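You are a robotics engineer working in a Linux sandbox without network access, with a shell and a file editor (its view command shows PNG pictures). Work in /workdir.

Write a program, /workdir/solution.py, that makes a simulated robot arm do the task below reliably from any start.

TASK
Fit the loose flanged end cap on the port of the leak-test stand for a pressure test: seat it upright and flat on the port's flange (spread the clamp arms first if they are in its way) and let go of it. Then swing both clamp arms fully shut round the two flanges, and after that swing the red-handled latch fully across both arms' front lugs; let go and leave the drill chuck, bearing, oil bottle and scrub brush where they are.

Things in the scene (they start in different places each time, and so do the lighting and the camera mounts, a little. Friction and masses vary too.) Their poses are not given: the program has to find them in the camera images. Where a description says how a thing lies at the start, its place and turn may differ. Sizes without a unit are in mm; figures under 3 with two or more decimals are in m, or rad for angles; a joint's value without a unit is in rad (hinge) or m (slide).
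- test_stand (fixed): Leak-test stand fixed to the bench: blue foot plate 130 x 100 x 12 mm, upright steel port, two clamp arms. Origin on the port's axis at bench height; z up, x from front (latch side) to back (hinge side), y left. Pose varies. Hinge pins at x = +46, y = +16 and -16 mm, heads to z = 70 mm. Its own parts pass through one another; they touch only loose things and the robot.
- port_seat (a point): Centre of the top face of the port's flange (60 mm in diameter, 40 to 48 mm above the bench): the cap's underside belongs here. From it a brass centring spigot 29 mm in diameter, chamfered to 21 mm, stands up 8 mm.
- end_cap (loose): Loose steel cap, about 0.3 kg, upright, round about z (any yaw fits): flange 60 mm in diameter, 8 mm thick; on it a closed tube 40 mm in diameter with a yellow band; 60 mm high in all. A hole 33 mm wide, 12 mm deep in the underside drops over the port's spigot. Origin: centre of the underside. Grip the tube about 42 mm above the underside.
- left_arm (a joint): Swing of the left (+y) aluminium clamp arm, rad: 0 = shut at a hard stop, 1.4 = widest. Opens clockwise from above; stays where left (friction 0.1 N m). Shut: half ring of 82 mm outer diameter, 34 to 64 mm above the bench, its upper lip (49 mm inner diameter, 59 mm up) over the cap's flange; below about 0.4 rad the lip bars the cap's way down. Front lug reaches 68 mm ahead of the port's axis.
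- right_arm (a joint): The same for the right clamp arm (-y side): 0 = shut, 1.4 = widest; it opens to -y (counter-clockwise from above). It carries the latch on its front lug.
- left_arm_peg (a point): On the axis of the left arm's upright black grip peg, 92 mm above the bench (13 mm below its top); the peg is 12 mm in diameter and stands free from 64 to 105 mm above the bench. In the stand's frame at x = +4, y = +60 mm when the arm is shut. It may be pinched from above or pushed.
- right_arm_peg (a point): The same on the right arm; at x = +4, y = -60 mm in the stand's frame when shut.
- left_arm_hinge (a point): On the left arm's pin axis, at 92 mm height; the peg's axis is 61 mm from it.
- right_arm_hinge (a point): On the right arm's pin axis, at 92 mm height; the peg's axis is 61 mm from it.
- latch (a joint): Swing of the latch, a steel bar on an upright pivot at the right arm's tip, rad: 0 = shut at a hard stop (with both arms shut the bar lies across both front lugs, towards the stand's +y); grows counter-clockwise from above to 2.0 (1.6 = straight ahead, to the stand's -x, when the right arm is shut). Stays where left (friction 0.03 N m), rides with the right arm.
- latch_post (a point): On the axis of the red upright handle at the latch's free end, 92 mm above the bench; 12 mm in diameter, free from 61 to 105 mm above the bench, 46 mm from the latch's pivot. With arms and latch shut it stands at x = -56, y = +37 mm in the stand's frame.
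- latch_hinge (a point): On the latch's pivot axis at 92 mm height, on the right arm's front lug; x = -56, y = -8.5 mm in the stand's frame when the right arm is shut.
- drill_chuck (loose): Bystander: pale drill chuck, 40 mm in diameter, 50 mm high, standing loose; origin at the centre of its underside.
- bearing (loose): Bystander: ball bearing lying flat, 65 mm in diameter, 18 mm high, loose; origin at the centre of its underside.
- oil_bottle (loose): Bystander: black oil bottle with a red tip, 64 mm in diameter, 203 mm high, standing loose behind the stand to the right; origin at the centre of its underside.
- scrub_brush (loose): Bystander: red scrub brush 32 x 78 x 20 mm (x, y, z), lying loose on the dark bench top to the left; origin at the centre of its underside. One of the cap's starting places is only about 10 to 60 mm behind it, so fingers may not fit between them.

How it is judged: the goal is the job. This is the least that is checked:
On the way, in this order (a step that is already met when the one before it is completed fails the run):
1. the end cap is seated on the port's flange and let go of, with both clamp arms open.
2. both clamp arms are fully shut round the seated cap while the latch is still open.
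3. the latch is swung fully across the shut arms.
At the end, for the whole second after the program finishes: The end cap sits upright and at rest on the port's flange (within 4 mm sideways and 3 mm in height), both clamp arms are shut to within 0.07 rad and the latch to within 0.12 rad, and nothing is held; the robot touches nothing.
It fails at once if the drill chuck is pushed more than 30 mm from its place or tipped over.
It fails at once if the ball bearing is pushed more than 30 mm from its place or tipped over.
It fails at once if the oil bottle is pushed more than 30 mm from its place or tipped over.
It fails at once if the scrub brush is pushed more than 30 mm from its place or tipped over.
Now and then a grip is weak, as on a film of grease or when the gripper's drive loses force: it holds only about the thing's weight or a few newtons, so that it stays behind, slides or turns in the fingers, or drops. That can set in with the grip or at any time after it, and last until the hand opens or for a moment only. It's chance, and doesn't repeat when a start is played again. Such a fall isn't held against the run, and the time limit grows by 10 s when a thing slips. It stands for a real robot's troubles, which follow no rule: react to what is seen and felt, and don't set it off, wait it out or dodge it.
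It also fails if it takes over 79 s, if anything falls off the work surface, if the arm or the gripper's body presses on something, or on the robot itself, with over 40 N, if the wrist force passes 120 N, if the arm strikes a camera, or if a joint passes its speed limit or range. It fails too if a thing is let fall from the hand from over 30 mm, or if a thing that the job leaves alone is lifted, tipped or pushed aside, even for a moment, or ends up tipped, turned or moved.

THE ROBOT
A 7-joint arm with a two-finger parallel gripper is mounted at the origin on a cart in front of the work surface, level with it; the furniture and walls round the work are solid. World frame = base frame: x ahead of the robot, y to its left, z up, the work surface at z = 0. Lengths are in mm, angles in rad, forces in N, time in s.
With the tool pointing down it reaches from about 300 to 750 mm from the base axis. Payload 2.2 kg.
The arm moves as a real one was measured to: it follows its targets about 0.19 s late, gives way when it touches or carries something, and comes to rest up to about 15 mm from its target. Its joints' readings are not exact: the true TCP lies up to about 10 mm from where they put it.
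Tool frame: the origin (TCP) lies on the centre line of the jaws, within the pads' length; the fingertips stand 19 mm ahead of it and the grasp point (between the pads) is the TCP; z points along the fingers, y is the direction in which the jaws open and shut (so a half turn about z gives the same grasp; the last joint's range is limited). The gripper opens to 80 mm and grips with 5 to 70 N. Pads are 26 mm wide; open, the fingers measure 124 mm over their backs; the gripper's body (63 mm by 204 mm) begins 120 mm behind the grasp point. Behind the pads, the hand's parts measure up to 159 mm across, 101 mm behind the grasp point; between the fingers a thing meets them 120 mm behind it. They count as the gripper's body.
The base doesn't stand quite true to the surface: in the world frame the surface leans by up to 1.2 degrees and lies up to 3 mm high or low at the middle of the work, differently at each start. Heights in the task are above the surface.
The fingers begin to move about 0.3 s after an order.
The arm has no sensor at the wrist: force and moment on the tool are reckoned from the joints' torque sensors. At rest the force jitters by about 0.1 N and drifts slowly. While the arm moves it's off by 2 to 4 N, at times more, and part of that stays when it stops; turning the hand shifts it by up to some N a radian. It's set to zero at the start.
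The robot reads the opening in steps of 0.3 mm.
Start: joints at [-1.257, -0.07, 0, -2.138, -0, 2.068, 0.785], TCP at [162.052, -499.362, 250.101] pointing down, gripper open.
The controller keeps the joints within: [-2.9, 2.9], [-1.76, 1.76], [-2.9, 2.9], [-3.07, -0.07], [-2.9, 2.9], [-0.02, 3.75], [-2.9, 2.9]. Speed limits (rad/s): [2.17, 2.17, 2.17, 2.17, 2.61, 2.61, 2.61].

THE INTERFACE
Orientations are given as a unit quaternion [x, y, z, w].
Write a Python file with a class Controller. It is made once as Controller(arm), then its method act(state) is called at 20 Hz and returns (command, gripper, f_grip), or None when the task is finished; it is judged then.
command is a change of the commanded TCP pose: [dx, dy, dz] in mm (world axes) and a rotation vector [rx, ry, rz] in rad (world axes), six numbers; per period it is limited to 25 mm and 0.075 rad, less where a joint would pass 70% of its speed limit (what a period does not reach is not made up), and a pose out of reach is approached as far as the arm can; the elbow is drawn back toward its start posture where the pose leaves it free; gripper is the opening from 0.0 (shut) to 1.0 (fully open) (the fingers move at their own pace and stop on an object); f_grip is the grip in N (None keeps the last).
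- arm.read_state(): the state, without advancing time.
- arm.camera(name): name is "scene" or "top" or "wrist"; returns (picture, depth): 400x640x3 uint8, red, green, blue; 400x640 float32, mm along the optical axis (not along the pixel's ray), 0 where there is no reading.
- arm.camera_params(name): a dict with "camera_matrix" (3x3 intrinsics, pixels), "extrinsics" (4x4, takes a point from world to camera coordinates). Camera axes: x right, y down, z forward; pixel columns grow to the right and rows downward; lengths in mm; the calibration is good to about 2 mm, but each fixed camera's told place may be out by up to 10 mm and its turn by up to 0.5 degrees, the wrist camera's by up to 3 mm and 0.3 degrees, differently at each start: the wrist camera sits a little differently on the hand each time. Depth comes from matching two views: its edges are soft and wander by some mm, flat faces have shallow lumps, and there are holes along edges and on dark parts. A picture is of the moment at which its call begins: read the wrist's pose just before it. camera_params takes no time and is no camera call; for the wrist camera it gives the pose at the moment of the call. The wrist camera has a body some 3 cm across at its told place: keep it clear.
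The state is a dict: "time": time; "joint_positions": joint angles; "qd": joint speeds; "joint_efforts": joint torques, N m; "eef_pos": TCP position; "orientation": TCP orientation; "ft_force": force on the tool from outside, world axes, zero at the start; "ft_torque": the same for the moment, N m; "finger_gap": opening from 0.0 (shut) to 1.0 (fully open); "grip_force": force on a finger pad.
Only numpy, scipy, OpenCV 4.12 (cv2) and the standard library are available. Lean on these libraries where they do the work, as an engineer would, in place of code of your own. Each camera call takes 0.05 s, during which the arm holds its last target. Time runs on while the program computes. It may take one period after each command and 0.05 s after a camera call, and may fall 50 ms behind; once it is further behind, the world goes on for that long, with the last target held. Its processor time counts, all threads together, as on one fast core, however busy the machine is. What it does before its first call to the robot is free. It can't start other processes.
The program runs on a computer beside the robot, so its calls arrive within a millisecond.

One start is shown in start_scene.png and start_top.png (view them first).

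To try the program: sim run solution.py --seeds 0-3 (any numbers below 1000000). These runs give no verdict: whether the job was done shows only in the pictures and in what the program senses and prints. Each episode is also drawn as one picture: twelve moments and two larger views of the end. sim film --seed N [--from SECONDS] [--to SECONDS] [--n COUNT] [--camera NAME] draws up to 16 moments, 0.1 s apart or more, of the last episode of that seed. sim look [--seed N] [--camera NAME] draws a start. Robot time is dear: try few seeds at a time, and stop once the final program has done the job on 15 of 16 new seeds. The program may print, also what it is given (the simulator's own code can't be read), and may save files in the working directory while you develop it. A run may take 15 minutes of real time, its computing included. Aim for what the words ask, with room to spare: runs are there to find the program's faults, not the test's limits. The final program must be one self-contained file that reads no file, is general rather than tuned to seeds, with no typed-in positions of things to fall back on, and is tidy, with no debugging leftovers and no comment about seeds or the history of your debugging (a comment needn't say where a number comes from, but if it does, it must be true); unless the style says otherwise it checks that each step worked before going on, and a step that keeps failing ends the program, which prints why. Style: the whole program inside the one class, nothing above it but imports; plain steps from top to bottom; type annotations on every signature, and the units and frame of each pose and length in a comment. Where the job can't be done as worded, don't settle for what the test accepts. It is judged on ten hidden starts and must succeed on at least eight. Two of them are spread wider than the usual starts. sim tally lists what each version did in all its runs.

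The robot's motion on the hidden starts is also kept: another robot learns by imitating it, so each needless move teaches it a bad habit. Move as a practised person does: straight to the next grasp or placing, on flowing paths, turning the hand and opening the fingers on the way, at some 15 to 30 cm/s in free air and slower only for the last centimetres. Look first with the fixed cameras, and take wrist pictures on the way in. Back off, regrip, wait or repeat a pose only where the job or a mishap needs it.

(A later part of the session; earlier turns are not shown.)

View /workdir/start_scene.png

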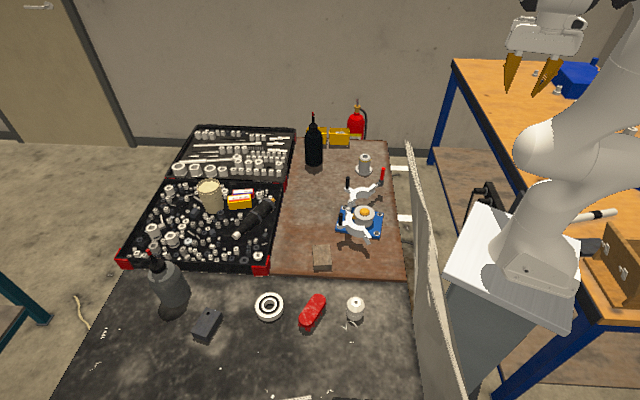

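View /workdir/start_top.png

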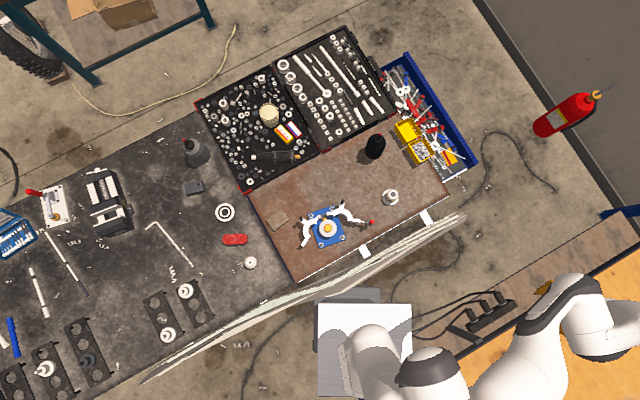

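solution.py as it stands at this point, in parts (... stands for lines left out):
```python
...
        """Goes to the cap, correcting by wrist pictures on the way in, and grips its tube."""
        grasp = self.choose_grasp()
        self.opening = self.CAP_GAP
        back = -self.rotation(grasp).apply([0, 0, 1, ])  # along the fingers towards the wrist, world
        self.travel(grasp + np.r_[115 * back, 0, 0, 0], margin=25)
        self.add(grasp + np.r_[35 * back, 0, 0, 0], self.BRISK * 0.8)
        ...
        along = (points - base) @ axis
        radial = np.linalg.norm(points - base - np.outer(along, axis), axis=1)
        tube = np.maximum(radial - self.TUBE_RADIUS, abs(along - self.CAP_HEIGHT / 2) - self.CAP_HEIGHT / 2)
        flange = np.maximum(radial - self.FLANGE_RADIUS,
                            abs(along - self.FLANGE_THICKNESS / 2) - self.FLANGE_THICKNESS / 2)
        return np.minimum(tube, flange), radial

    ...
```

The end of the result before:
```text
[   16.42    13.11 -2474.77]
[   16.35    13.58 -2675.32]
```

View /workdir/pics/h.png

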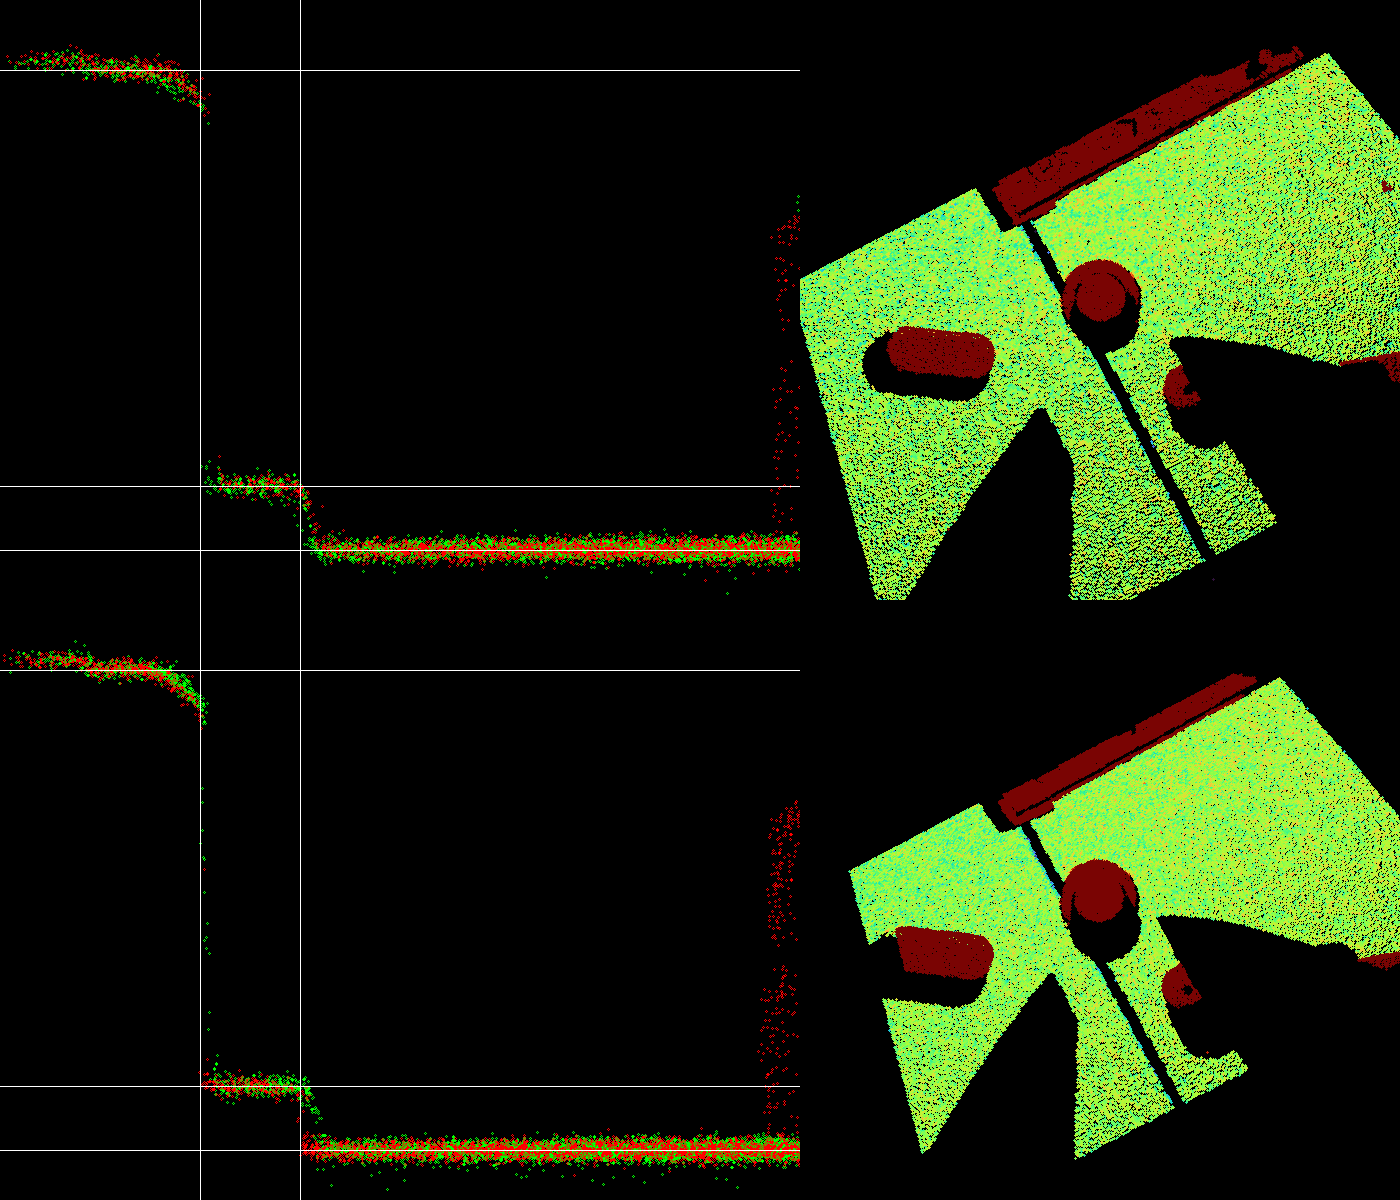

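```bash
cd /workdir; python3 - <<'E'
s=open('solution.py').read()
s=s.replace("""        flange = np.maximum(radial - self.FLANGE_RADIUS,
""","""        tube = np.maximum(tube, (radial - self.TUBE_RADIUS + along - self.CAP_HEIGHT + 3.5) / np.sqrt(2))  # chamfer
        flange = np.maximum(radial - self.FLANGE_RADIUS,
""").replace("[0, 0, 1, ]","[0, 0, 1]")
open('solution.py','w').write(s)
E
cat > dev/tail.py <<'E'

import pickle, os, time as _t
_Base = Controller
class _Arm:
    def __init__(s, arm): s.arm=arm; s.pics=[]
    def read_state(s): return s.arm.read_state()
    def camera_params(s,n): return s.arm.camera_params(n)
    def camera(s,n):
        st=s.arm.read_state(); p=s.arm.camera_params(n); r=s.arm.camera(n); s.pics.append((n,st,r,p)); return r
class Controller(_Base):
    def __init__(s, arm):
        s.log=[]; s.ev=[]; np.set_printoptions(precision=1,suppress=True,linewidth=200)
        super().__init__(_Arm(arm))
    def note(s,*a):
        m='%5.2f '%s.state['time']+' '.join(str(x) for x in a); s.ev.append(m)
        if VERBOSE: print(m)
    def where(s):
        g=s.job; n=[]
        while g is not None and hasattr(g,'gi_frame') and g.gi_frame: n.append(g.gi_frame.f_code.co_name+':%d'%g.gi_frame.f_lineno); g=g.gi_yieldfrom
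        return [x for x in n if not x.startswith('until')][-1] if n else ''
    def act(s, st):
        r=super().act(st)
        if r is not None: r=fault(s,st,r)
        s.log.append((st,s.history[-1].copy(),s.trim.copy(),s.opening,s.where()))
        if r is None or (st['time']>70 and not hasattr(s,'saved')):
            s.saved=1
            name='data/run_%s_%d_%d.pkl'%(TAG,round(s.p0.real),round(s.p0.imag)) if hasattr(s,'p0') else 'data/run_fail.pkl'
            print(name, 'end', {k:round(float(v),3) for k,v in s.angles.items()})
            pickle.dump((s.log,s.arm.pics,s.ev),open(name,'wb'))
        return r
    def survey(s):
        super().survey(); s.p0=s.port; print('start',np.round(s.port),round(s.stand_yaw,2),{k:round(float(v),2) for k,v in s.angles.items()},s.cap,s.camera_error)
    def look_at_stand(s,v,*a,**k):
        r=super().look_at_stand(v,*a,**k); s.note('stand',r,np.round(s.port,1),round(s.stand_yaw,3),[round(float(v),3) for v in s.angles.values()],'tcp',v.tcp); return r
    def measure_cap(s,v,b,a,*x,**k):
        r=super().measure_cap(v,b,a,*x,**k); s.note('cap guess',b,'->',None if r is None else (r[0],np.degrees(r[1][:2])),'tcp',v.tcp); return r
    def look_at_held_cap(s,v):
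        r=super().look_at_held_cap(v); s.note('held',s.held); return r
    def halt(s):
        s.note('halt',s.where(),s.state['eef_pos'],s.force()); super().halt()
def fault(s,st,r): return r
E
cat > dev/run.sh <<'E'
#!/bin/bash
# usage: run.sh tag seeds verbose [extra.py]
cd /workdir; (cat solution.py; echo "TAG='$1'; VERBOSE=$3"; cat dev/tail.py; [ -n "$4" ] && cat $4) > dev/_run.py; sim run dev/_run.py --seeds $2
E
cat > dev/show.py <<'E'
import sys,pickle,numpy as np
from scipy.spatial.transform import Rotation as R
np.set_printoptions(precision=1,suppress=True,linewidth=200,floatmode='fixed')
log,pics,ev=pickle.load(open(sys.argv[1],'rb'));a,b,k=float(sys.argv[2]),float(sys.argv[3]),int(sys.argv[4])
H=np.array([l[1] for l in log])
for i,(st,h,trim,op,w) in enumerate(log):
    t=st['time']
    if a<=t<=b and i%k==0:
        due=np.array([np.interp(t-.24,H[:,0],H[:,j]) for j in (1,2,3)]);p=log[max(i-1,0)][0]
        v=np.linalg.norm(st['eef_pos']-p['eef_pos'])/max(t-p['time'],.01);M=R.from_quat(st['orientation']).as_matrix()
        print('%5.2f'%t,st['eef_pos'],'v%3d'%v,'yaw%5.2f'%np.arctan2(M[1,0],M[0,0]),'err',st['eef_pos']-due,'trim',trim[:3],'F',st['ft_force'],'gap %.1f/%d %.0fN'%(st['finger_gap']*80,op,st['grip_force']),w)
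E
chmod +x dev/run.sh; dev/run.sh a 0 1; python3 dev/show.py data/run_a_*.pkl 0 40 2
```

```text
seed 0: ran (21.87 s, 0.17 s of it while the program computed)
  peaks (forces smoothed over 0.04 s; joint_speed as a share of its limit): {'wrist_N': 9.31, 'joint_speed': 0.47}
  printed:
     0.05 stand True (547.5+36j) -0.346 [0.974, 1.1, 1.411] tcp [ 162.  -499.2  249.1]
    start (548+36j) -0.35 {'left': 0.97, 'right': 1.1, 'latch': 1.41} [471. 360.   7.] [-1.1  1.8  0. ]
     3.58 cap guess [471. 360.   7.] -> (array([473.7, 356.7,   9.3]), array([-1.1, -0.7])) tcp [455.  234.9 180.4]
     3.92 cap guess [473.7 356.7   9.3] -> (array([471.4, 358.3,   9.5]), array([-1. , -1.1])) tcp [470.5 330.1 167.5]
     4.33 cap guess [471.4 358.3   9.5] -> (array([470.5, 357.8,   9.2]), array([-0.9, -0.8])) tcp [474.1 359.  124. ]
     6.33 cap guess [473.2 360.3  35.3] -> (array([469.4, 361.5,  38.2]), array([-1. , -1.5])) tcp [472.9 360.1  77.3]
     6.33 held [-3.6 -1.7 39.1]
     6.97 cap guess [503.8 211.9  88. ] -> (array([503.3, 211.4,  88. ]), array([-0.4, -0.7])) tcp [507.1 210.3 127.2]
     6.97 held [-4.1 -1.2 39.1]
     6.97 stand True (547.7+35.4j) -0.369 [0.94, 1.1, 1.411] tcp [507.1 210.3 127.2]
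     7.22 cap guess [512.1 151.3  92.3] -> (array([512.6, 151.5,  92.3]), array([-0.7, -0.2])) tcp [515.9 149.8 131.4]
     7.22 held [-3.7 -1.5 39.1]
     7.22 stand True (549.3+34.4j) -0.364 [0.931, 1.058, 1.411] tcp [515.9 149.8 131.4]
     7.47 cap guess [525.3  89.3  94.7] -> (array([525.3,  89.5,  94.7]), array([-0.8, -0.7])) tcp [528.4  87.2 133.8]
     7.47 held [-3.8 -1.7 39.1]
     7.47 stand True (550.3+33.1j) -0.37 [0.938, 1.082, 1.411] tcp [528.4  87.2 133.8]
     8.32 halt do_job:93 [544.2  34.1 100.8] [-8.7 -1.5  2.8]
     9.07 stand True (550.8+32.4j) -0.368 [0.947, 1.079, 1.462] tcp [558.5  31.3  96.6]
     9.07 cap guess [550.8  32.4  53.8] -> (array([549.2,  33.7,  54.1]), array([-0.6, -0.5])) tcp [558.5  31.3  96.6]
     9.12 stand True (550.9+32.5j) -0.367 [0.943, 1.081, 1.459] tcp [559.9  31.4  98.3]
    10.07 stand True (551.4+33.4j) -0.368 [0.943, 1.074, 1.459] tcp [636.4  73.4 157.9]
    11.82 halt do_job:94 [592.9  89.7 106.1] [-2.  -2.4 -2.4]
    12.78 stand True (551+33.4j) -0.372 [0.0, 1.088, 1.459] tcp [601.1  69.9 148.1]
    13.32 stand False (551+33.4j) -0.372 [0.0, 1.088, 1.459] tcp [603.7 -46.2 153. ]
    15.28 halt do_job:94 [552.9 -33.5 103.7] [ 2.1 -6.4 -3. ]
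    15.72 stand False (551+33.4j) -0.372 [0.0, 0.0, 1.459] tcp [553.1 -34.  104.3]
    17.23 stand True (548.7+30j) -0.346 [0.019, -0.003, 1.4] tcp [461.8  26.2 147.2]
    19.38 halt do_job:95 [492.5  87.2  99.8] [-15.6  -2.3   1.7]
    20.48 stand True (549.6+32.1j) -0.359 [0.027, -0.012, -0.009] tcp [494.1  85.1 151.8]
    20.48 cap guess [549.6  32.1  54.7] -> None tcp [494.1  85.1 151.8]
    Giving up: the latch is shut, but the cap or an arm is out of place
    data/run_a_548_36.pkl end {'left': 0.027, 'right': -0.012, 'latch': -0.009}
seed 0 drawn, picture: /workdir/pics/film_10_0.png
1 run
 0.00 [ 162.0 -499.2  249.1] v  0 yaw-1.26 err [ 0.0 -0.0 -0.7] trim [0.0 0.0 0.0] F [0.0 0.0 0.0] gap 80.1/64 0N pick_cap:128
 0.33 [ 162.0 -499.2  249.1] v  0 yaw-1.26 err [-0.0 -0.0 -0.7] trim [0.0 0.0 0.0] F [-0.1 -0.3  0.1] gap 80.1/64 0N pick_cap:128
 0.42 [ 162.0 -499.2  249.1] v  0 yaw-1.26 err [ 0.0 -0.0 -0.7] trim [0.0 0.0 0.2] F [-0.1 -0.4  0.0] gap 80.1/64 0N pick_cap:128
 0.53 [ 162.1 -499.2  249.3] v  2 yaw-1.26 err [ 0.0 -0.1 -2.5] trim [-0.0  0.0  0.6] F [-0.5 -0.7 -0.5] gap 80.1/64 0N pick_cap:128
 0.62 [ 163.5 -498.3  251.2] v 37 yaw-1.25 err [ 0.4 -0.9 -6.7] trim [-0.1  0.2  2.0] F [-1.0 -1.4 -0.8] gap 73.9/64 0N pick_cap:128
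 0.72 [ 169.2 -493.2  256.2] v111 yaw-1.24 err [ 0.6 -4.0 -8.5] trim [-0.2  0.9  4.0] F [-1.2 -0.6 -1.0] gap 65.9/64 0N pick_cap:128
 0.82 [ 181.1 -481.6  261.8] v198 yaw-1.21 err [ 1.4 -9.3 -5.8] trim [-0.5  2.7  5.7] F [-1.6 -1.4 -0.2] gap 64.1/64 0N pick_cap:128
 0.93 [ 197.4 -462.3  264.9] v271 yaw-1.17 err [  3.2 -12.5  -1.6] trim [-1.2  4.7  6.4] F [-0.9 -0.6 -0.6] gap 64.1/64 0N pick_cap:128
 1.02 [ 215.0 -437.4  265.4] v312 yaw-1.12 err [  6.0 -11.4   1.8] trim [-2.5  6.7  6.1] F [ 0.3  0.2 -0.2] gap 64.1/64 0N pick_cap:128
 1.12 [ 230.9 -409.6  263.9] v320 yaw-1.07 err [ 7.4 -7.5  3.6] trim [-4.3  8.7  5.3] F [-1.0  0.2  0.2] gap 64.1/64 0N pick_cap:128
 1.23 [ 244.1 -381.0  261.2] v314 yaw-1.03 err [ 6.6 -3.1  4.2] trim [-6.0  9.7  4.3] F [-2.2 -1.2 -0.4] gap 64.1/64 0N pick_cap:128
 1.32 [ 255.4 -352.5  257.8] v306 yaw-0.98 err [4.1 1.1 4.1] trim [-7.2  9.7  3.2] F [-2.5 -0.8  0.6] gap 64.1/64 0N pick_cap:128
 1.43 [ 265.6 -324.5  253.9] v298 yaw-0.94 err [0.9 4.5 3.5] trim [-7.6  8.8  2.3] F [-2.3  0.4 -0.1] gap 64.1/64 0N pick_cap:128
 1.52 [ 276.0 -297.9  249.9] v285 yaw-0.90 err [-1.7  6.4  2.8] trim [-7.4  7.3  1.6] F [-3.3 -0.4  0.3] gap 64.1/64 0N pick_cap:128
 1.62 [ 287.0 -272.5  245.8] v277 yaw-0.86 err [-3.3  6.8  2.0] trim [-6.6  5.6  1.0] F [-3.3  1.2 -0.6] gap 64.1/64 0N pick_cap:128
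 1.73 [ 298.4 -247.9  241.6] v273 yaw-0.82 err [-4.1  6.3  1.2] trim [-5.6  3.9  0.6] F [-4.2  0.5 -1.0] gap 64.1/64 0N pick_cap:128
 1.82 [ 310.0 -223.7  237.5] v271 yaw-0.78 err [-4.3  5.2  0.5] trim [-4.6  2.6  0.5] F [-3.4 -0.2  0.1] gap 64.1/64 0N pick_cap:128
 1.93 [ 321.7 -199.5  233.7] v271 yaw-0.74 err [-4.1  3.9 -0.0] trim [-3.5  1.5  0.5] F [-3.4 -0.1 -1.4] gap 64.1/64 0N pick_cap:128
 2.02 [ 333.2 -175.2  230.1] v272 yaw-0.70 err [-3.7  2.6 -0.2] trim [-2.6  0.8  0.5] F [-3.3  0.5 -2.1] gap 64.1/64 0N pick_cap:128
 2.12 [ 344.4 -150.4  226.8] v273 yaw-0.65 err [-3.1  1.4 -0.2] trim [-1.8  0.3  0.6] F [-5.1 -0.4 -2.3] gap 64.1/64 0N pick_cap:128
 2.23 [ 355.1 -125.4  223.7] v273 yaw-0.61 err [-2.7  0.5  0.1] trim [-1.1  0.2  0.6] F [-5.2 -1.0 -0.6] gap 64.1/64 0N pick_cap:128
 2.33 [ 364.6 -100.0  221.4] v271 yaw-0.57 err [-3.0 -0.3  1.1] trim [-0.3  0.2  0.4] F [-5.3 -1.6 -1.5] gap 64.1/64 0N pick_cap:128
 2.42 [373.4 -74.3 219.3] v272 yaw-0.53 err [-3.6 -0.9  2.4] trim [ 0.5  0.4 -0.2] F [-5.5 -1.2 -0.1] gap 64.1/64 0N pick_cap:128
 2.52 [381.2 -48.6 215.7] v270 yaw-0.48 err [-4.9 -1.7  2.2] trim [ 1.7  0.7 -0.7] F [-5.6 -0.9  0.5] gap 64.1/64 0N pick_cap:128
 2.62 [388.0 -23.1 211.0] v268 yaw-0.44 err [-6.6 -2.7  0.8] trim [ 3.2  1.4 -1.0] F [-6.8 -1.8 -1.9] gap 64.1/64 0N pick_cap:128
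 2.73 [395.4   2.8 206.8] v274 yaw-0.40 err [-7.4 -3.6 -0.0] trim [ 5.0  2.2 -1.1] F [-6.6 -2.5 -1.0] gap 64.1/64 0N pick_cap:128
 2.83 [403.7  29.7 203.4] v287 yaw-0.36 err [-6.9 -3.5 -0.1] trim [ 6.8  3.1 -1.0] F [-6.6 -2.5  0.1] gap 64.1/64 0N pick_cap:128
 2.92 [412.2  58.0 200.5] v299 yaw-0.32 err [-5.7 -2.2  0.4] trim [ 8.3  3.8 -1.1] F [-6.1 -2.1 -1.7] gap 64.1/64 0N pick_cap:128
 3.02 [420.3  86.8 197.8] v296 yaw-0.28 err [-4.5 -0.5  1.0] trim [ 9.5  4.0 -1.3] F [-6.0 -2.4 -1.3] gap 64.1/64 0N pick_cap:128
 3.12 [427.9 114.3 195.1] v283 yaw-0.23 err [-3.4 -0.2  1.6] trim [10.4  4.0 -1.7] F [-7.1 -3.8 -2.0] gap 64.1/64 0N pick_cap:128
 3.23 [434.9 141.0 192.1] v276 yaw-0.19 err [-2.5 -0.8  2.0] trim [11.1  4.2 -2.2] F [-7.3 -3.0  1.2] gap 64.1/64 0N pick_cap:128
 3.33 [441.4 167.6 188.9] v274 yaw-0.14 err [-1.7 -1.6  2.1] trim [11.6  4.5 -2.7] F [-7.1 -2.9 -1.1] gap 64.1/64 0N pick_cap:128
 3.42 [447.2 194.2 185.5] v275 yaw-0.10 err [-1.1 -2.4  2.1] trim [11.9  5.1 -3.2] F [-7.5 -3.7 -1.0] gap 64.1/64 0N pick_cap:128
 3.52 [452.4 221.2 182.1] v277 yaw-0.06 err [-0.7 -3.0  2.0] trim [12.1  5.8 -3.7] F [-7.4 -2.4 -0.9] gap 64.1/64 0N pick_cap:128
 3.67 [460.0 262.8 177.0] v285 yaw 0.01 err [ 0.4 -2.8  1.8] trim [12.0  6.9 -4.4] F [-8.2 -1.4 -0.8] gap 64.1/64 0N pick_cap:128
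 3.77 [463.9 288.1 173.1] v252 yaw 0.05 err [ 0.6 -5.2  1.2] trim [11.9  8.0 -4.8] F [-8.2 -5.6 -0.8] gap 64.1/64 0N pick_cap:128
 3.88 [468.9 316.2 169.7] v297 yaw 0.09 err [ 2.0 -3.9  1.0] trim [11.5  9.1 -5.0] F [-7.8 -3.3 -0.8] gap 64.1/64 0N pick_cap:128
 4.03 [472.6 351.5 160.5] v225 yaw 0.13 err [ 1.4  2.9 -0.8] trim [10.9  8.7 -4.9] F [-7.6 -1.8 -0.5] gap 64.1/64 0N pick_cap:128
 4.12 [473.6 361.2 150.5] v126 yaw 0.15 err [ 1.0  5.9 -1.6] trim [10.6  7.3 -4.6] F [-7.6 -4.0  0.4] gap 64.1/64 0N pick_cap:128
 4.22 [473.6 361.2 137.5] v135 yaw 0.15 err [ 1.0  4.8 -3.0] trim [10.4  5.9 -3.9] F [-7.0 -4.3  0.3] gap 64.1/64 0N pick_cap:128
 4.33 [474.1 359.0 124.0] v133 yaw 0.15 err [ 2.2  2.2 -4.2] trim [ 9.4  5.2 -2.4] F [-10.3  -3.9  -0.9] gap 64.1/64 0N pick_cap:134
 4.47 [475.7 358.0 107.0] v102 yaw 0.15 err [ 4.8  0.6 -2.9] trim [ 8.2  5.0 -1.6] F [-8.3 -3.8  0.0] gap 64.1/64 0N pick_cap:139
 4.58 [476.5 358.7  97.2] v100 yaw 0.15 err [ 5.8  1.3 -0.8] trim [ 6.8  4.7 -1.3] F [-8.2 -3.8 -1.0] gap 64.1/64 0N pick_cap:139
 4.67 [475.9 359.4  87.0] v102 yaw 0.15 err [ 5.4  2.0 -0.1] trim [ 5.4  4.3 -1.2] F [-8.2 -2.5  0.2] gap 64.1/64 0N pick_cap:139
 4.78 [474.2 359.8  77.4] v 94 yaw 0.15 err [ 4.1  2.5 -0.5] trim [ 4.3  3.7 -1.1] F [-8.4 -4.9 -0.0] gap 64.1/64 0N pick_cap:139
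 4.88 [472.5 359.8  69.0] v 83 yaw 0.15 err [ 2.7  2.6 -0.9] trim [ 3.5  3.0 -0.9] F [-8.6 -3.2 -1.0] gap 64.1/64 0N pick_cap:139
 4.97 [471.1 359.4  61.6] v 71 yaw 0.15 err [ 1.3  2.2 -0.6] trim [ 3.1  2.5 -0.7] F [-9.1 -4.3 -1.5] gap 64.1/64 0N pick_cap:139
 5.08 [470.3 358.7  55.8] v 55 yaw 0.15 err [ 0.5  1.5 -0.1] trim [ 3.0  2.0 -0.7] F [-8.6 -5.3  0.1] gap 64.1/0 0N pick_cap:141
 5.17 [470.2 357.8  52.0] v 32 yaw 0.15 err [ 0.4  0.6 -0.3] trim [ 2.9  1.8 -0.6] F [-9.9 -4.5  0.6] gap 64.1/0 0N pick_cap:141
 5.28 [470.7 357.0  50.5] v 14 yaw 0.15 err [ 0.9 -0.2 -0.8] trim [ 2.7  1.8 -0.5] F [-8.7 -4.3 -0.4] gap 64.1/0 0N pick_cap:141
 5.38 [471.6 356.8  49.8] v 11 yaw 0.16 err [ 1.8 -0.4 -1.4] trim [ 2.3  1.9 -0.1] F [-8.6 -3.0  0.0] gap 61.9/0 0N pick_cap:141
 5.47 [472.3 356.6  49.3] v  8 yaw 0.16 err [ 2.5 -0.6 -2.0] trim [1.7 2.1 0.3] F [-8.6 -4.1 -0.3] gap 53.3/0 0N pick_cap:141
 5.58 [472.9 356.5  48.7] v  6 yaw 0.16 err [ 3.1 -0.7 -2.5] trim [1.0 2.2 0.9] F [-8.2 -4.0 -1.0] gap 43.4/0 0N pick_cap:141
 5.67 [473.0 357.2  48.8] v  5 yaw 0.16 err [ 3.1 -0.0 -2.4] trim [0.2 2.3 1.5] F [-8.1 -4.7 -1.4] gap 37.0/0 45N carry_cap:152
 5.78 [472.9 357.2  48.8] v  1 yaw 0.15 err [ 3.1  0.0 -2.4] trim [-0.6  2.3  2.1] F [-8.5 -4.6  0.6] gap 37.0/0 45N carry_cap:152
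 5.88 [472.8 357.3  48.8] v  1 yaw 0.15 err [ 2.9  0.1 -2.4] trim [-1.3  2.3  2.7] F [-7.4 -4.1 -1.2] gap 37.0/0 45N carry_cap:152
 5.97 [472.3 357.6  49.0] v  7 yaw 0.14 err [ 2.5  0.3 -3.4] trim [-2.0  2.2  3.5] F [-7.9 -4.3 -3.2] gap 37.0/0 45N carry_cap:152
 6.08 [471.5 358.8  50.4] v 28 yaw 0.14 err [ 1.7  1.6 -7.1] trim [-2.5  1.9  5.0] F [-8.5 -3.1 -6.2] gap 37.0/0 45N carry_cap:152
 6.17 [471.9 360.9  56.9] v 83 yaw 0.14 err [  2.1   3.6 -11.4] trim [-2.9  1.1  7.0] F [-8.0 -3.6 -5.0] gap 37.0/0 45N carry_cap:152
 6.28 [472.4 361.1  69.4] v138 yaw 0.14 err [  2.6   3.9 -13.3] trim [-3.6  0.1  9.0] F [-7.7 -2.2 -4.8] gap 37.0/0 45N carry_cap:152
 6.42 [475.2 354.9  93.9] v176 yaw 0.13 err [ 4.1  3.1 -8.8] trim [-4.9 -1.0 12.0] F [-8.9 -2.2 -2.8] gap 37.0/0 45N carry_cap:156
 6.53 [478.8 344.0 107.1] v179 yaw 0.11 err [ 4.1  6.7 -4.1] trim [-6.0 -2.4 13.3] F [-8.4 -2.0 -4.4] gap 37.0/0 45N carry_cap:156
 6.62 [484.0 321.8 115.6] v268 yaw 0.08 err [ 3.8  7.5 -0.3] trim [-7.0 -4.4 13.6] F [-9.0 -1.8 -3.3] gap 37.0/0 45N carry_cap:156
 6.72 [491.3 291.0 120.7] v333 yaw 0.04 err [4.7 3.2 1.8] trim [-8.1 -5.5 13.2] F [-7.3 -2.3 -4.2] gap 37.0/0 45N carry_cap:156
 6.83 [498.7 257.4 123.8] v345 yaw-0.00 err [ 5.6 -3.6  2.0] trim [-9.4 -5.0 12.7] F [-6.4 -2.4 -3.9] gap 37.0/0 45N carry_cap:156
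 6.92 [504.7 225.3 126.1] v320 yaw-0.04 err [ 5.2 -9.1  1.3] trim [-10.8  -3.2  12.4] F [-7.3 -2.6 -4.5] gap 37.0/0 45N carry_cap:156
 7.08 [511.1 183.2 129.1] v274 yaw-0.11 err [  1.9 -11.1   0.3] trim [-11.8  -0.2  12.2] F [-6.4 -3.3 -2.9] gap 37.0/0 45N carry_cap:156
 7.17 [514.1 161.3 130.7] v214 yaw-0.14 err [-1.6 -6.3  0.2] trim [-11.6   1.6  12.2] F [-7.8 -0.6 -4.8] gap 37.0/0 45N carry_cap:156
 7.33 [520.9 124.3 132.8] v260 yaw-0.20 err [-4.7 -2.8  0.7] trim [-10.0   2.8  12.0] F [-7.5 -2.8 -4.9] gap 37.0/0 45N carry_cap:156
 7.42 [526.1 100.1 133.7] v244 yaw-0.24 err [-6.3 -0.1  0.6] trim [-8.6  3.0 11.8] F [-6.6  0.4 -5.4] gap 37.0/0 45N carry_cap:156
 7.58 [532.3  60.6 134.0] v268 yaw-0.30 err [-9.9 -1.0  0.1] trim [-5.6  3.1 11.8] F [-6.2 -2.4 -5.1] gap 37.0/0 45N seat_cap:170
 7.67 [534.8  40.8 134.3] v174 yaw-0.33 err [-12.0  -3.0   2.1] trim [-3.6  3.7 11.4] F [-7.6 -2.3 -3.9] gap 37.0/0 45N seat_cap:173
 7.78 [536.1  30.7 133.0] v 78 yaw-0.34 err [-13.0  -4.9   4.9] trim [-1.6  4.9 10.4] F [-6.1 -1.1 -3.5] gap 37.0/0 45N seat_cap:173
 7.88 [536.2  29.1 129.0] v 46 yaw-0.35 err [-13.6  -4.7   6.7] trim [0.4 6.2 8.8] F [-6.2 -1.2 -2.9] gap 37.0/0 45N seat_cap:173
 7.97 [536.6  30.7 123.0] v 66 yaw-0.35 err [-13.6  -2.5   6.6] trim [2.4 6.9 7.1] F [-6.6 -1.9 -3.1] gap 37.0/0 45N seat_cap:173
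 8.07 [538.2  32.5 116.1] v 74 yaw-0.35 err [-12.4  -0.2   5.0] trim [4.4 7.1 5.7] F [-5.7 -0.2 -4.1] gap 37.0/0 45N seat_cap:173
 8.18 [540.4  33.7 109.2] v 71 yaw-0.35 err [-10.5   1.3   2.6] trim [6.4 6.9 4.9] F [-6.9 -1.2 -3.7] gap 37.0/0 45N seat_cap:175
 8.28 [542.8  34.1 103.1] v 63 yaw-0.35 err [-8.5  2.2  0.5] trim [8.4 6.4 4.7] F [-6.7 -0.8 -2.7] gap 37.0/0 45N seat_cap:175
 8.38 [546.4  34.2 101.2] v 46 yaw-0.35 err [-5.4  2.8  2.4] trim [10.0  5.7  4.4] F [-7.1 -1.4 -3.2] gap 37.0/58 45N seat_cap:178
 8.47 [549.4  33.8  99.1] v 38 yaw-0.35 err [-3.0  2.9  4.2] trim [10.9  5.0  3.4] F [-5.3 -1.8 -3.1] gap 37.0/58 45N seat_cap:178
 8.57 [551.8  32.3  96.1] v 40 yaw-0.35 err [-0.7  1.5  2.6] trim [11.2  4.5  2.6] F [-6.6 -1.6 -3.9] gap 37.0/58 45N seat_cap:178
 8.68 [552.4  31.2  93.0] v 30 yaw-0.36 err [-0.1  0.4 -0.5] trim [11.3  4.3  2.5] F [-7.4 -1.0  0.7] gap 39.1/58 2N seat_cap:178
 8.78 [554.1  31.1  93.2] v 20 yaw-0.36 err [ 1.6  0.3 -0.3] trim [11.0  4.3  2.6] F [-5.7 -1.1 -0.9] gap 47.8/58 0N seat_cap:180
 8.88 [555.7  31.1  94.4] v 18 yaw-0.36 err [3.2 0.4 0.9] trim [10.3  4.2  2.5] F [-6.7 -0.6 -1.1] gap 56.1/58 0N seat_cap:180
 8.97 [556.8  31.2  95.2] v 12 yaw-0.36 err [4.3 0.4 1.5] trim [9.3 4.1 2.1] F [-6.7 -2.8 -0.5] gap 57.6/58 0N seat_cap:180
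 9.07 [558.5  31.3  96.6] v 26 yaw-0.36 err [ 6.0  0.6 -0.1] trim [6.6 3.8 3.1] F [-7.4 -2.3 -1.4] gap 57.9/0 0N go_behind:228
 9.28 [563.1  31.7 107.8] v 70 yaw-0.36 err [ 10.5   0.9 -10.8] trim [4.6 3.6 5.0] F [-6.3 -0.8 -0.4] gap 57.9/0 0N go_behind:225
 9.38 [563.0  32.3 118.2] v120 yaw-0.36 err [  9.8   1.2 -10.5] trim [2.6 3.3 7.0] F [-7.1 -1.9 -1.9] gap 57.9/0 0N go_behind:225
 9.47 [565.2  34.5 133.2] v159 yaw-0.35 err [ 9.2  2.1 -6.8] trim [0.6 2.9 8.9] F [-5.7 -2.7 -1.4] gap 57.9/0 0N go_behind:225
 9.57 [571.1  39.2 147.3] v159 yaw-0.35 err [ 5.7  2.4 -0.1] trim [-1.0  2.3  9.3] F [-8.1 -1.1  0.6] gap 51.8/0 0N go_behind:225
 9.68 [579.7  45.9 157.9] v149 yaw-0.33 err [-1.0  2.3  8.1] trim [-1.2  1.7  7.8] F [-7.2 -2.6 -0.0] gap 42.5/0 0N go_behind:225
 9.78 [590.9  53.4 164.0] v149 yaw-0.31 err [-7.3  2.1 13.9] trim [0.2 1.1 5.8] F [-7.1 -2.7 -0.3] gap 32.3/0 0N go_behind:225
 9.88 [605.0  60.8 165.4] v164 yaw-0.29 err [-10.8   1.8  15.1] trim [2.2 0.7 3.8] F [-7.3 -2.7  0.5] gap 22.5/0 0N go_behind:225
 9.97 [621.0  67.7 163.3] v178 yaw-0.26 err [-12.1   1.1  12.9] trim [4.2 0.4 1.8] F [-7.5 -2.0  0.3] gap 12.6/0 0N go_behind:225
10.07 [636.4  73.4 157.9] v167 yaw-0.24 err [-11.1   0.4   8.8] trim [ 7.2  0.2 -0.8] F [-6.7 -0.5 -0.5] gap 3.1/0 0N go_behind:228
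10.22 [651.9  77.3 144.4] v125 yaw-0.22 err [-5.4  0.0  2.4] trim [ 8.9  0.2 -1.6] F [-6.1 -2.3 -0.7] gap 0.3/0 0N push:238
10.32 [656.2  77.4 134.0] v111 yaw-0.21 err [-1.8 -0.2 -0.6] trim [ 9.5  0.2 -1.7] F [-7.0 -0.8  0.6] gap 0.3/0 0N push:238
10.43 [657.7  77.1 123.8] v 99 yaw-0.21 err [-0.6 -0.7 -3.1] trim [ 9.7  0.4 -1.0] F [-6.5 -1.3 -0.1] gap 0.3/0 0N push:238
10.53 [657.8  77.0 115.3] v 80 yaw-0.21 err [-0.6 -1.1 -3.8] trim [ 9.9  0.6 -0.1] F [-8.2 -2.9 -0.5] gap 0.3/0 0N push:238
10.62 [657.7  77.6 108.7] v 60 yaw-0.20 err [-0.1 -1.0 -3.2] trim [9.9 0.9 0.8] F [-7.1 -2.4  0.3] gap 0.3/0 0N push:238
10.72 [657.7  79.4 105.0] v 37 yaw-0.19 err [ 3.1 -0.4 -1.8] trim [9.4 1.0 1.3] F [-7.1 -2.1  0.6] gap 0.3/0 0N push:238
10.82 [656.3  82.9 102.3] v 51 yaw-0.17 err [ 8.6  0.6 -2.2] trim [7.7 0.9 1.8] F [-7.1 -2.8  0.7] gap 0.3/0 0N push:238
10.93 [651.8  87.4  99.3] v 76 yaw-0.14 err [13.3  1.6 -4.8] trim [5.7 0.6 2.8] F [-7.9 -2.9 -1.7] gap 0.3/0 0N push:238
11.03 [646.1  91.4  98.2] v 62 yaw-0.10 err [17.4  2.4 -5.7] trim [3.7 0.0 4.3] F [-4.5 -2.6 -0.5] gap 0.3/0 1N push:238
11.12 [639.1  94.6  99.2] v 84 yaw-0.06 err [20.6  3.8 -4.6] trim [ 1.7 -0.8  5.5] F [-3.9 -1.5 -1.1] gap 0.3/0 2N push:238
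11.22 [629.4  96.1 100.8] v103 yaw-0.02 err [21.0  5.1 -2.9] trim [-0.3 -2.0  6.3] F [-4.3 -1.8 -1.1] gap 0.3/0 1N push:238
11.32 [618.7  95.3 102.7] v109 yaw 0.01 err [19.2  5.3 -0.8] trim [-2.3 -3.3  6.6] F [-6.5 -2.7 -3.0] gap 0.3/0 1N push:238
11.43 [608.8  93.7 104.4] v 99 yaw 0.03 err [15.5  4.6  1.0] trim [-4.3 -4.6  6.5] F [-4.8 -2.9 -2.4] gap 0.3/0 1N push:238
11.53 [600.5  91.9 105.4] v 80 yaw 0.04 err [11.1  3.3  2.0] trim [-5.3 -5.1  6.3] F [-5.7 -1.6 -0.6] gap 0.3/0 1N push:242
11.62 [594.0  90.2 105.6] v 62 yaw 0.05 err [7.2 1.7 2.2] trim [-5.3 -5.1  6.3] F [-6.6 -2.7 -1.3] gap 0.3/0 1N push:242
11.72 [592.9  89.7 106.1] v  6 yaw 0.05 err [7.4 1.3 2.7] trim [-5.3 -5.1  6.3] F [-1.8 -2.5 -2.6] gap 0.3/0 2N push:242
11.82 [592.9  89.7 106.1] v  0 yaw 0.05 err [7.8 1.3 2.7] trim [-5.3 -5.1  6.3] F [-2.0 -2.2 -2.1] gap 0.3/0 2N push:247
11.93 [592.9  89.7 106.2] v  0 yaw 0.05 err [7.8 1.3 2.8] trim [-5.3 -5.1  6.3] F [-1.9 -2.2 -2.5] gap 0.3/0 2N push:247
12.03 [592.9  89.7 106.2] v  0 yaw 0.05 err [7.8 1.3 2.8] trim [-5.3 -5.1  6.3] F [-1.9 -2.6 -3.2] gap 0.3/0 2N push:247
12.12 [592.9  89.7 106.2] v  0 yaw 0.05 err [7.3 1.3 2.6] trim [-5.3 -5.1  6.3] F [-1.7 -2.4 -2.9] gap 0.3/0 2N push:247
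12.22 [593.0  89.7 106.3] v  3 yaw 0.05 err [5.0 1.2 2.0] trim [-5.3 -5.1  6.3] F [-3.2 -2.1 -3.2] gap 0.3/0 2N push:247
12.32 [593.3  89.3 107.2] v 14 yaw 0.05 err [0.8 0.5 0.6] trim [-5.8 -5.3  6.0] F [-8.2 -1.5 -1.4] gap 0.3/0 0N go_behind:225
12.43 [593.7  88.3 111.2] v 52 yaw 0.05 err [-3.5 -0.6 -1.5] trim [-5.2 -5.2  6.3] F [-7.1 -3.6 -2.7] gap 0.3/0 0N go_behind:225
12.53 [595.1  87.4 120.1] v102 yaw 0.05 err [-4.7 -1.6 -3.3] trim [-4.0 -4.8  7.0] F [-8.8 -3.3 -1.9] gap 0.3/0 0N go_behind:225
12.62 [597.4  84.8 132.3] v132 yaw 0.05 err [-3.8 -2.8 -3.5] trim [-3.0 -4.2  7.9] F [-8.8 -2.2 -2.4] gap 0.3/0 0N go_behind:225
12.72 [599.9  76.8 143.8] v147 yaw 0.03 err [-2.2 -3.4 -1.2] trim [-2.3 -3.4  8.4] F [-8.3 -1.7 -0.1] gap 0.3/0 0N go_behind:225
12.88 [603.2  51.0 152.8] v196 yaw-0.02 err [-0.5 -4.1  3.5] trim [-2.0 -2.0  7.4] F [-8.0 -3.3 -0.2] gap 0.3/0 0N go_behind:225
12.97 [604.4  30.1 153.6] v215 yaw-0.07 err [-0.5 -4.0  4.2] trim [-1.9 -1.0  6.3] F [-6.1 -2.1 -1.3] gap 0.3/0 0N go_behind:225
13.07 [604.6   6.5 153.5] v238 yaw-0.14 err [-1.4 -6.4  4.2] trim [-1.6  0.5  5.3] F [-6.8 -1.5 -0.6] gap 0.3/0 0N go_behind:225
13.18 [604.1 -16.5 153.5] v224 yaw-0.20 err [-3.0 -8.2  4.2] trim [-1.0  2.4  4.2] F [-6.5 -1.2 -0.5] gap 0.3/0 0N go_behind:225
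13.28 [603.7 -37.1 153.3] v199 yaw-0.27 err [-4.6 -7.8  4.0] trim [0.1 4.4 3.2] F [-6.7 -3.0 -0.6] gap 0.3/0 0N go_behind:225
13.43 [603.9 -60.4 151.0] v143 yaw-0.35 err [-5.9 -3.6  3.3] trim [2.2 6.1 1.9] F [-6.7 -1.4 -1.2] gap 0.3/0 0N push:238
13.53 [603.8 -67.4 147.1] v 67 yaw-0.37 err [-6.4 -1.0  3.6] trim [3.7 6.5 1.1] F [-6.6 -0.6  0.7] gap 0.3/0 0N push:238
13.62 [603.1 -68.4 140.2] v 75 yaw-0.39 err [-7.3  1.0  3.4] trim [5.5 6.4 0.2] F [-5.3 -3.4 -1.0] gap 0.3/0 0N push:238
13.72 [603.4 -67.6 131.6] v 90 yaw-0.40 err [-7.0  2.0  2.6] trim [ 7.3  6.0 -0.5] F [-5.0 -0.1 -0.9] gap 0.3/0 0N push:238
13.82 [605.1 -66.9 122.4] v 93 yaw-0.40 err [-5.3  2.6  1.3] trim [ 8.8  5.4 -0.9] F [-6.4 -0.6 -1.1] gap 0.3/0 0N push:238
13.93 [606.5 -66.5 113.4] v 89 yaw-0.41 err [-3.8  3.0 -0.0] trim [ 9.8  4.6 -1.0] F [-6.9 -1.9 -0.7] gap 0.3/0 0N push:238
14.03 [607.5 -66.2 106.1] v 67 yaw-0.41 err [-1.2  2.9 -1.1] trim [10.3  3.9 -0.8] F [-6.1 -0.6 -1.6] gap 0.3/0 0N push:238
14.12 [607.3 -66.2 101.6] v 39 yaw-0.42 err [ 3.6  1.7 -1.9] trim [ 9.7  3.4 -0.4] F [-5.1 -0.1 -0.9] gap 0.3/0 0N push:238
14.22 [604.8 -66.0  98.2] v 46 yaw-0.45 err [ 9.5  0.0 -4.3] trim [7.9 3.3 0.5] F [-5.0 -0.1  0.8] gap 0.3/0 2N push:238
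14.32 [602.3 -66.0  96.6] v 33 yaw-0.50 err [16.9 -2.1 -5.7] trim [5.9 3.7 1.9] F [-2.4 -3.0 -0.9] gap 0.3/0 1N push:238
14.43 [596.1 -65.4  96.5] v 72 yaw-0.55 err [20.4 -4.6 -5.5] trim [3.9 4.7 3.3] F [-3.2 -3.7 -1.3] gap 0.3/0 2N push:238
14.53 [586.5 -63.7  97.0] v104 yaw-0.61 err [20.0 -7.3 -5.0] trim [1.9 6.3 4.6] F [-2.7 -3.1 -1.1] gap 0.3/0 2N push:238
14.62 [576.0 -58.6  98.1] v121 yaw-0.67 err [17.8 -8.1 -3.8] trim [-0.1  8.3  5.6] F [-2.9 -3.5 -1.7] gap 0.3/0 1N push:238
14.72 [566.2 -50.2  99.6] v132 yaw-0.72 err [14.9 -6.5 -2.1] trim [-2.1 10.1  6.3] F [-2.7 -3.8 -1.4] gap 0.3/0 1N push:238
14.82 [557.7 -40.6 101.2] v126 yaw-0.76 err [11.5 -2.6 -0.5] trim [-4.1 11.0  6.5] F [-2.2 -1.9 -1.7] gap 0.3/0 1N push:238
14.93 [552.8 -33.2 102.5] v 65 yaw-0.78 err [9.8 0.9 0.8] trim [-4.1 11.0  6.5] F [ 2.9 -8.8 -4.9] gap 0.3/0 6N push:242
15.03 [552.9 -33.4 103.5] v  5 yaw-0.79 err [12.0 -1.5  1.9] trim [-4.1 11.0  6.5] F [ 2.5 -5.1 -4.3] gap 0.3/0 5N push:242
15.12 [552.9 -33.4 103.6] v  1 yaw-0.79 err [13.4 -2.9  1.9] trim [-4.1 11.0  6.5] F [ 1.4 -5.6 -3.0] gap 0.3/0 4N push:242
15.22 [552.9 -33.4 103.6] v  0 yaw-0.80 err [14.0 -3.6  2.0] trim [-4.1 11.0  6.5] F [ 2.0 -6.3 -2.5] gap 0.3/0 4N push:242
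15.32 [552.9 -33.5 103.7] v  0 yaw-0.80 err [14.1 -3.7  2.0] trim [-4.1 11.0  6.5] F [ 2.5 -6.5 -2.9] gap 0.3/0 4N push:247
15.43 [552.9 -33.5 103.7] v  0 yaw-0.80 err [14.1 -3.7  2.0] trim [-4.1 11.0  6.5] F [ 2.6 -6.8 -3.5] gap 0.3/0 4N push:247
15.53 [552.9 -33.5 103.7] v  0 yaw-0.80 err [14.0 -3.6  2.0] trim [-4.1 11.0  6.5] F [ 2.2 -6.4 -3.9] gap 0.3/0 4N push:247
15.62 [552.9 -33.6 103.7] v  1 yaw-0.80 err [13.1 -2.8  1.6] trim [-4.1 11.0  6.5] F [ 2.9 -5.0 -3.9] gap 0.3/0 4N push:247
15.72 [553.1 -34.0 104.3] v 10 yaw-0.80 err [10.7 -0.6  0.9] trim [-6.1 10.7  6.4] F [ 0.6 -2.2 -2.7] gap 0.3/0 2N go_behind:228
15.88 [552.6 -34.5 108.5] v 41 yaw-0.80 err [ 5.2  3.9 -2.5] trim [-7.6  9.9  6.9] F [-1.3 -0.9 -3.3] gap 0.3/0 2N go_behind:225
15.97 [551.8 -35.2 116.5] v 95 yaw-0.80 err [ 2.7  5.0 -5.5] trim [-8.4  8.7  8.1] F [-1.4 -0.4 -3.5] gap 0.3/0 1N go_behind:225
16.07 [549.5 -33.6 128.8] v135 yaw-0.80 err [ 0.0  7.0 -5.4] trim [-8.6  7.1  9.4] F [-2.3 -0.2 -1.1] gap 0.3/0 0N go_behind:225
16.18 [545.2 -29.3 141.3] v137 yaw-0.76 err [-1.8  9.6 -2.2] trim [-8.2  5.1 10.3] F [-3.3 -0.5 -0.7] gap 0.3/0 0N go_behind:225
16.27 [541.2 -24.3 150.8] v105 yaw-0.68 err [-0.1 10.1  3.4] trim [-8.1  3.1  9.8] F [-3.0  0.4 -0.5] gap 0.3/0 0N go_behind:225
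16.38 [535.2 -19.5 154.7] v 85 yaw-0.59 err [1.7 8.8 6.7] trim [-8.4  1.1  8.2] F [-3.6  0.2  0.1] gap 0.3/0 0N go_behind:225
16.48 [526.7 -15.0 154.3] v102 yaw-0.48 err [1.5 6.8 6.4] trim [-8.8 -0.7  6.6] F [-3.6  1.1 -0.6] gap 0.3/0 0N go_behind:225
16.57 [516.5 -10.7 152.0] v114 yaw-0.38 err [-0.4  4.6  4.2] trim [-8.9 -2.0  5.4] F [-5.5 -2.2 -0.4] gap 0.3/0 0N go_behind:225
16.68 [506.1  -6.7 149.7] v114 yaw-0.26 err [-2.6  2.1  2.0] trim [-8.4 -2.7  4.7] F [-6.2 -2.8 -0.3] gap 0.3/0 0N go_behind:225
16.77 [496.6  -2.6 148.1] v100 yaw-0.15 err [-3.8 -0.2  0.5] trim [-7.5 -2.8  4.5] F [-5.9 -3.2 -1.0] gap 0.3/0 0N go_behind:225
16.88 [488.3   2.3 147.3] v 95 yaw-0.04 err [-3.8 -1.8 -0.2] trim [-6.5 -2.4  4.5] F [-6.3 -4.1 -0.1] gap 0.3/0 0N go_behind:225
16.98 [480.6   8.3 147.0] v 98 yaw 0.07 err [-3.3 -2.3 -0.4] trim [-5.7 -1.9  4.6] F [-7.8 -3.8 -0.3] gap 0.3/0 0N go_behind:225
17.07 [473.1  15.3 147.0] v103 yaw 0.18 err [-2.5 -1.8 -0.3] trim [-5.0 -1.4  4.7] F [-7.3 -3.4  1.0] gap 0.3/0 0N go_behind:225
17.18 [465.6  22.6 147.1] v105 yaw 0.29 err [-1.8 -0.9 -0.0] trim [-4.5 -1.1  4.7] F [-8.5 -5.1 -0.4] gap 0.3/0 0N go_behind:225
17.32 [454.0  33.3 147.3] v104 yaw 0.46 err [-0.9  0.1  0.3] trim [-4.1 -1.1  4.6] F [-7.8 -6.9 -1.2] gap 0.3/0 0N push:238
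17.43 [447.1  39.0 147.3] v 87 yaw 0.54 err [ 0.2 -0.5  0.6] trim [-4.0 -1.0  4.5] F [-8.8 -7.1  0.2] gap 0.3/0 0N push:238
17.52 [440.2  44.0 146.1] v 83 yaw 0.64 err [ 0.3 -0.6  0.7] trim [-4.1 -0.8  4.3] F [-9.5 -6.2 -0.8] gap 0.3/0 0N push:238
17.62 [434.7  46.8 143.0] v 65 yaw 0.69 err [-0.6  0.0  1.3] trim [-4.0 -0.8  4.0] F [-9.4 -7.3 -0.9] gap 0.3/0 0N push:238
17.73 [431.2  47.2 137.9] v 63 yaw 0.72 err [-2.2  0.4  2.3] trim [-3.6 -0.9  3.5] F [-8.7 -6.7 -1.4] gap 0.3/0 0N push:238
17.82 [428.5  46.8 132.3] v 61 yaw 0.73 err [-4.3  0.3  4.1] trim [-2.7 -1.0  2.6] F [-9.1 -7.4  0.1] gap 0.3/0 0N push:238
17.93 [427.1  46.6 126.2] v 64 yaw 0.74 err [-5.7  0.1  5.6] trim [-1.3 -1.0  1.3] F [-8.2 -8.6  0.5] gap 0.3/0 0N push:238
18.02 [427.0  46.5 119.3] v 70 yaw 0.74 err [-5.9  0.0  6.2] trim [ 0.2 -1.0 -0.3] F [-7.2 -8.4  0.0] gap 0.3/0 0N push:238
18.12 [428.2  46.7 112.4] v 69 yaw 0.74 err [-5.4 -0.7  5.6] trim [ 1.6 -0.9 -1.7] F [-8.1 -7.0 -0.8] gap 0.3/0 0N push:238
18.23 [429.9  47.6 106.3] v 62 yaw 0.71 err [-6.5 -3.1  3.0] trim [ 3.1 -0.3 -2.7] F [-9.2 -9.3 -0.9] gap 0.3/0 0N push:238
18.32 [433.9  51.8 102.8] v 75 yaw 0.65 err [-7.6 -5.4  0.5] trim [ 5.0  0.9 -2.9] F [-9.2 -9.5 -0.5] gap 0.3/0 0N push:238
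18.43 [440.7  59.3 101.8] v108 yaw 0.56 err [-7.3 -5.9 -0.6] trim [ 6.8  2.4 -2.8] F [-11.2  -7.3  -0.1] gap 0.3/0 1N push:238
18.52 [448.7  68.3 101.2] v123 yaw 0.46 err [-6.7 -4.4 -1.3] trim [ 8.5  3.6 -2.5] F [-10.9  -6.1   0.6] gap 0.3/0 1N push:238
18.62 [458.7  76.9 101.2] v134 yaw 0.36 err [-5.0 -1.4 -1.4] trim [ 9.9  4.1 -2.2] F [-11.1  -2.9  -1.7] gap 0.3/0 1N push:238
18.73 [469.9  83.4 101.4] v125 yaw 0.25 err [-3.1  1.2 -1.4] trim [10.8  4.0 -1.9] F [-10.6  -3.9  -2.3] gap 0.3/0 1N push:238
18.82 [480.7  86.6 101.5] v109 yaw 0.15 err [-1.4  2.7 -1.4] trim [11.3  3.4 -1.5] F [-10.3  -4.2  -0.7] gap 0.3/0 1N push:238
18.93 [489.9  87.3 101.4] v 86 yaw 0.08 err [ 0.3  3.1 -1.6] trim [11.3  3.4 -1.5] F [-8.8 -4.1 -0.5] gap 0.3/0 1N push:242
19.02 [492.4  87.2 100.2] v 15 yaw 0.04 err [-2.1  3.0 -2.7] trim [11.3  3.4 -1.5] F [-13.1  -3.8   2.9] gap 0.3/0 3N push:242
19.12 [492.5  87.2  99.7] v  2 yaw 0.02 err [-5.1  3.1 -3.3] trim [11.3  3.4 -1.5] F [-14.7  -2.7   3.2] gap 0.3/0 3N push:242
19.23 [492.5  87.2  99.8] v  0 yaw 0.01 err [-7.0  3.1 -3.2] trim [11.3  3.4 -1.5] F [-14.6  -1.8   2.3] gap 0.3/0 3N push:242
19.32 [492.5  87.2  99.8] v  0 yaw 0.01 err [-7.8  3.1 -3.2] trim [11.3  3.4 -1.5] F [-15.7  -2.2   1.7] gap 0.3/0 4N push:242
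19.43 [492.5  87.2  99.8] v  0 yaw 0.01 err [-8.0  3.1 -3.2] trim [11.3  3.4 -1.5] F [-15.7  -2.7   1.6] gap 0.3/0 4N push:247
19.52 [492.5  87.2  99.8] v  0 yaw 0.01 err [-8.0  3.1 -3.2] trim [11.3  3.4 -1.5] F [-15.2  -2.7   1.6] gap 0.3/0 4N push:247
19.62 [492.5  87.2  99.8] v  0 yaw 0.01 err [-7.9  3.1 -3.2] trim [11.3  3.4 -1.5] F [-14.8  -2.3   1.9] gap 0.3/0 3N push:247
19.73 [492.5  87.3  99.8] v  0 yaw 0.01 err [-6.6  3.2 -3.6] trim [11.3  3.4 -1.5] F [-14.5  -2.6   2.4] gap 0.3/0 3N push:247
19.82 [492.4  87.3  99.8] v  1 yaw 0.01 err [-3.1  3.2 -4.9] trim [11.7  3.0 -0.9] F [-13.7  -3.2   1.5] gap 0.3/0 3N shut_latch:207
19.93 [492.2  87.3 100.6] v 10 yaw 0.01 err [ 1.7  3.1 -8.0] trim [11.5  2.2  0.9] F [-11.0  -3.2  -1.8] gap 0.3/0 2N shut_latch:207
20.02 [492.2  87.0 104.4] v 51 yaw 0.01 err [  5.4   2.9 -12.6] trim [10.4  1.4  2.9] F [-8.8 -2.9 -2.7] gap 0.3/0 1N shut_latch:207
20.12 [492.4  86.4 114.1] v111 yaw 0.01 err [  7.4   2.3 -15.0] trim [8.6 0.8 4.9] F [-9.9 -3.2 -1.7] gap 0.3/0 1N shut_latch:207
20.23 [492.6  85.7 127.3] v134 yaw 0.01 err [  8.5   1.5 -13.2] trim [6.6 0.4 6.9] F [-9.7 -3.3 -2.3] gap 0.3/0 1N shut_latch:207
20.32 [494.1  85.4 140.0] v123 yaw 0.01 err [10.4  1.2 -6.9] trim [4.6 0.1 8.7] F [-7.6 -2.9 -0.5] gap 0.3/0 0N shut_latch:207
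20.43 [494.3  85.2 149.0] v 78 yaw 0.00 err [10.8  1.0  0.3] trim [ 2.6 -0.2  9.1] F [-6.2 -3.4 -1.7] gap 0.3/0 0N shut_latch:207
```

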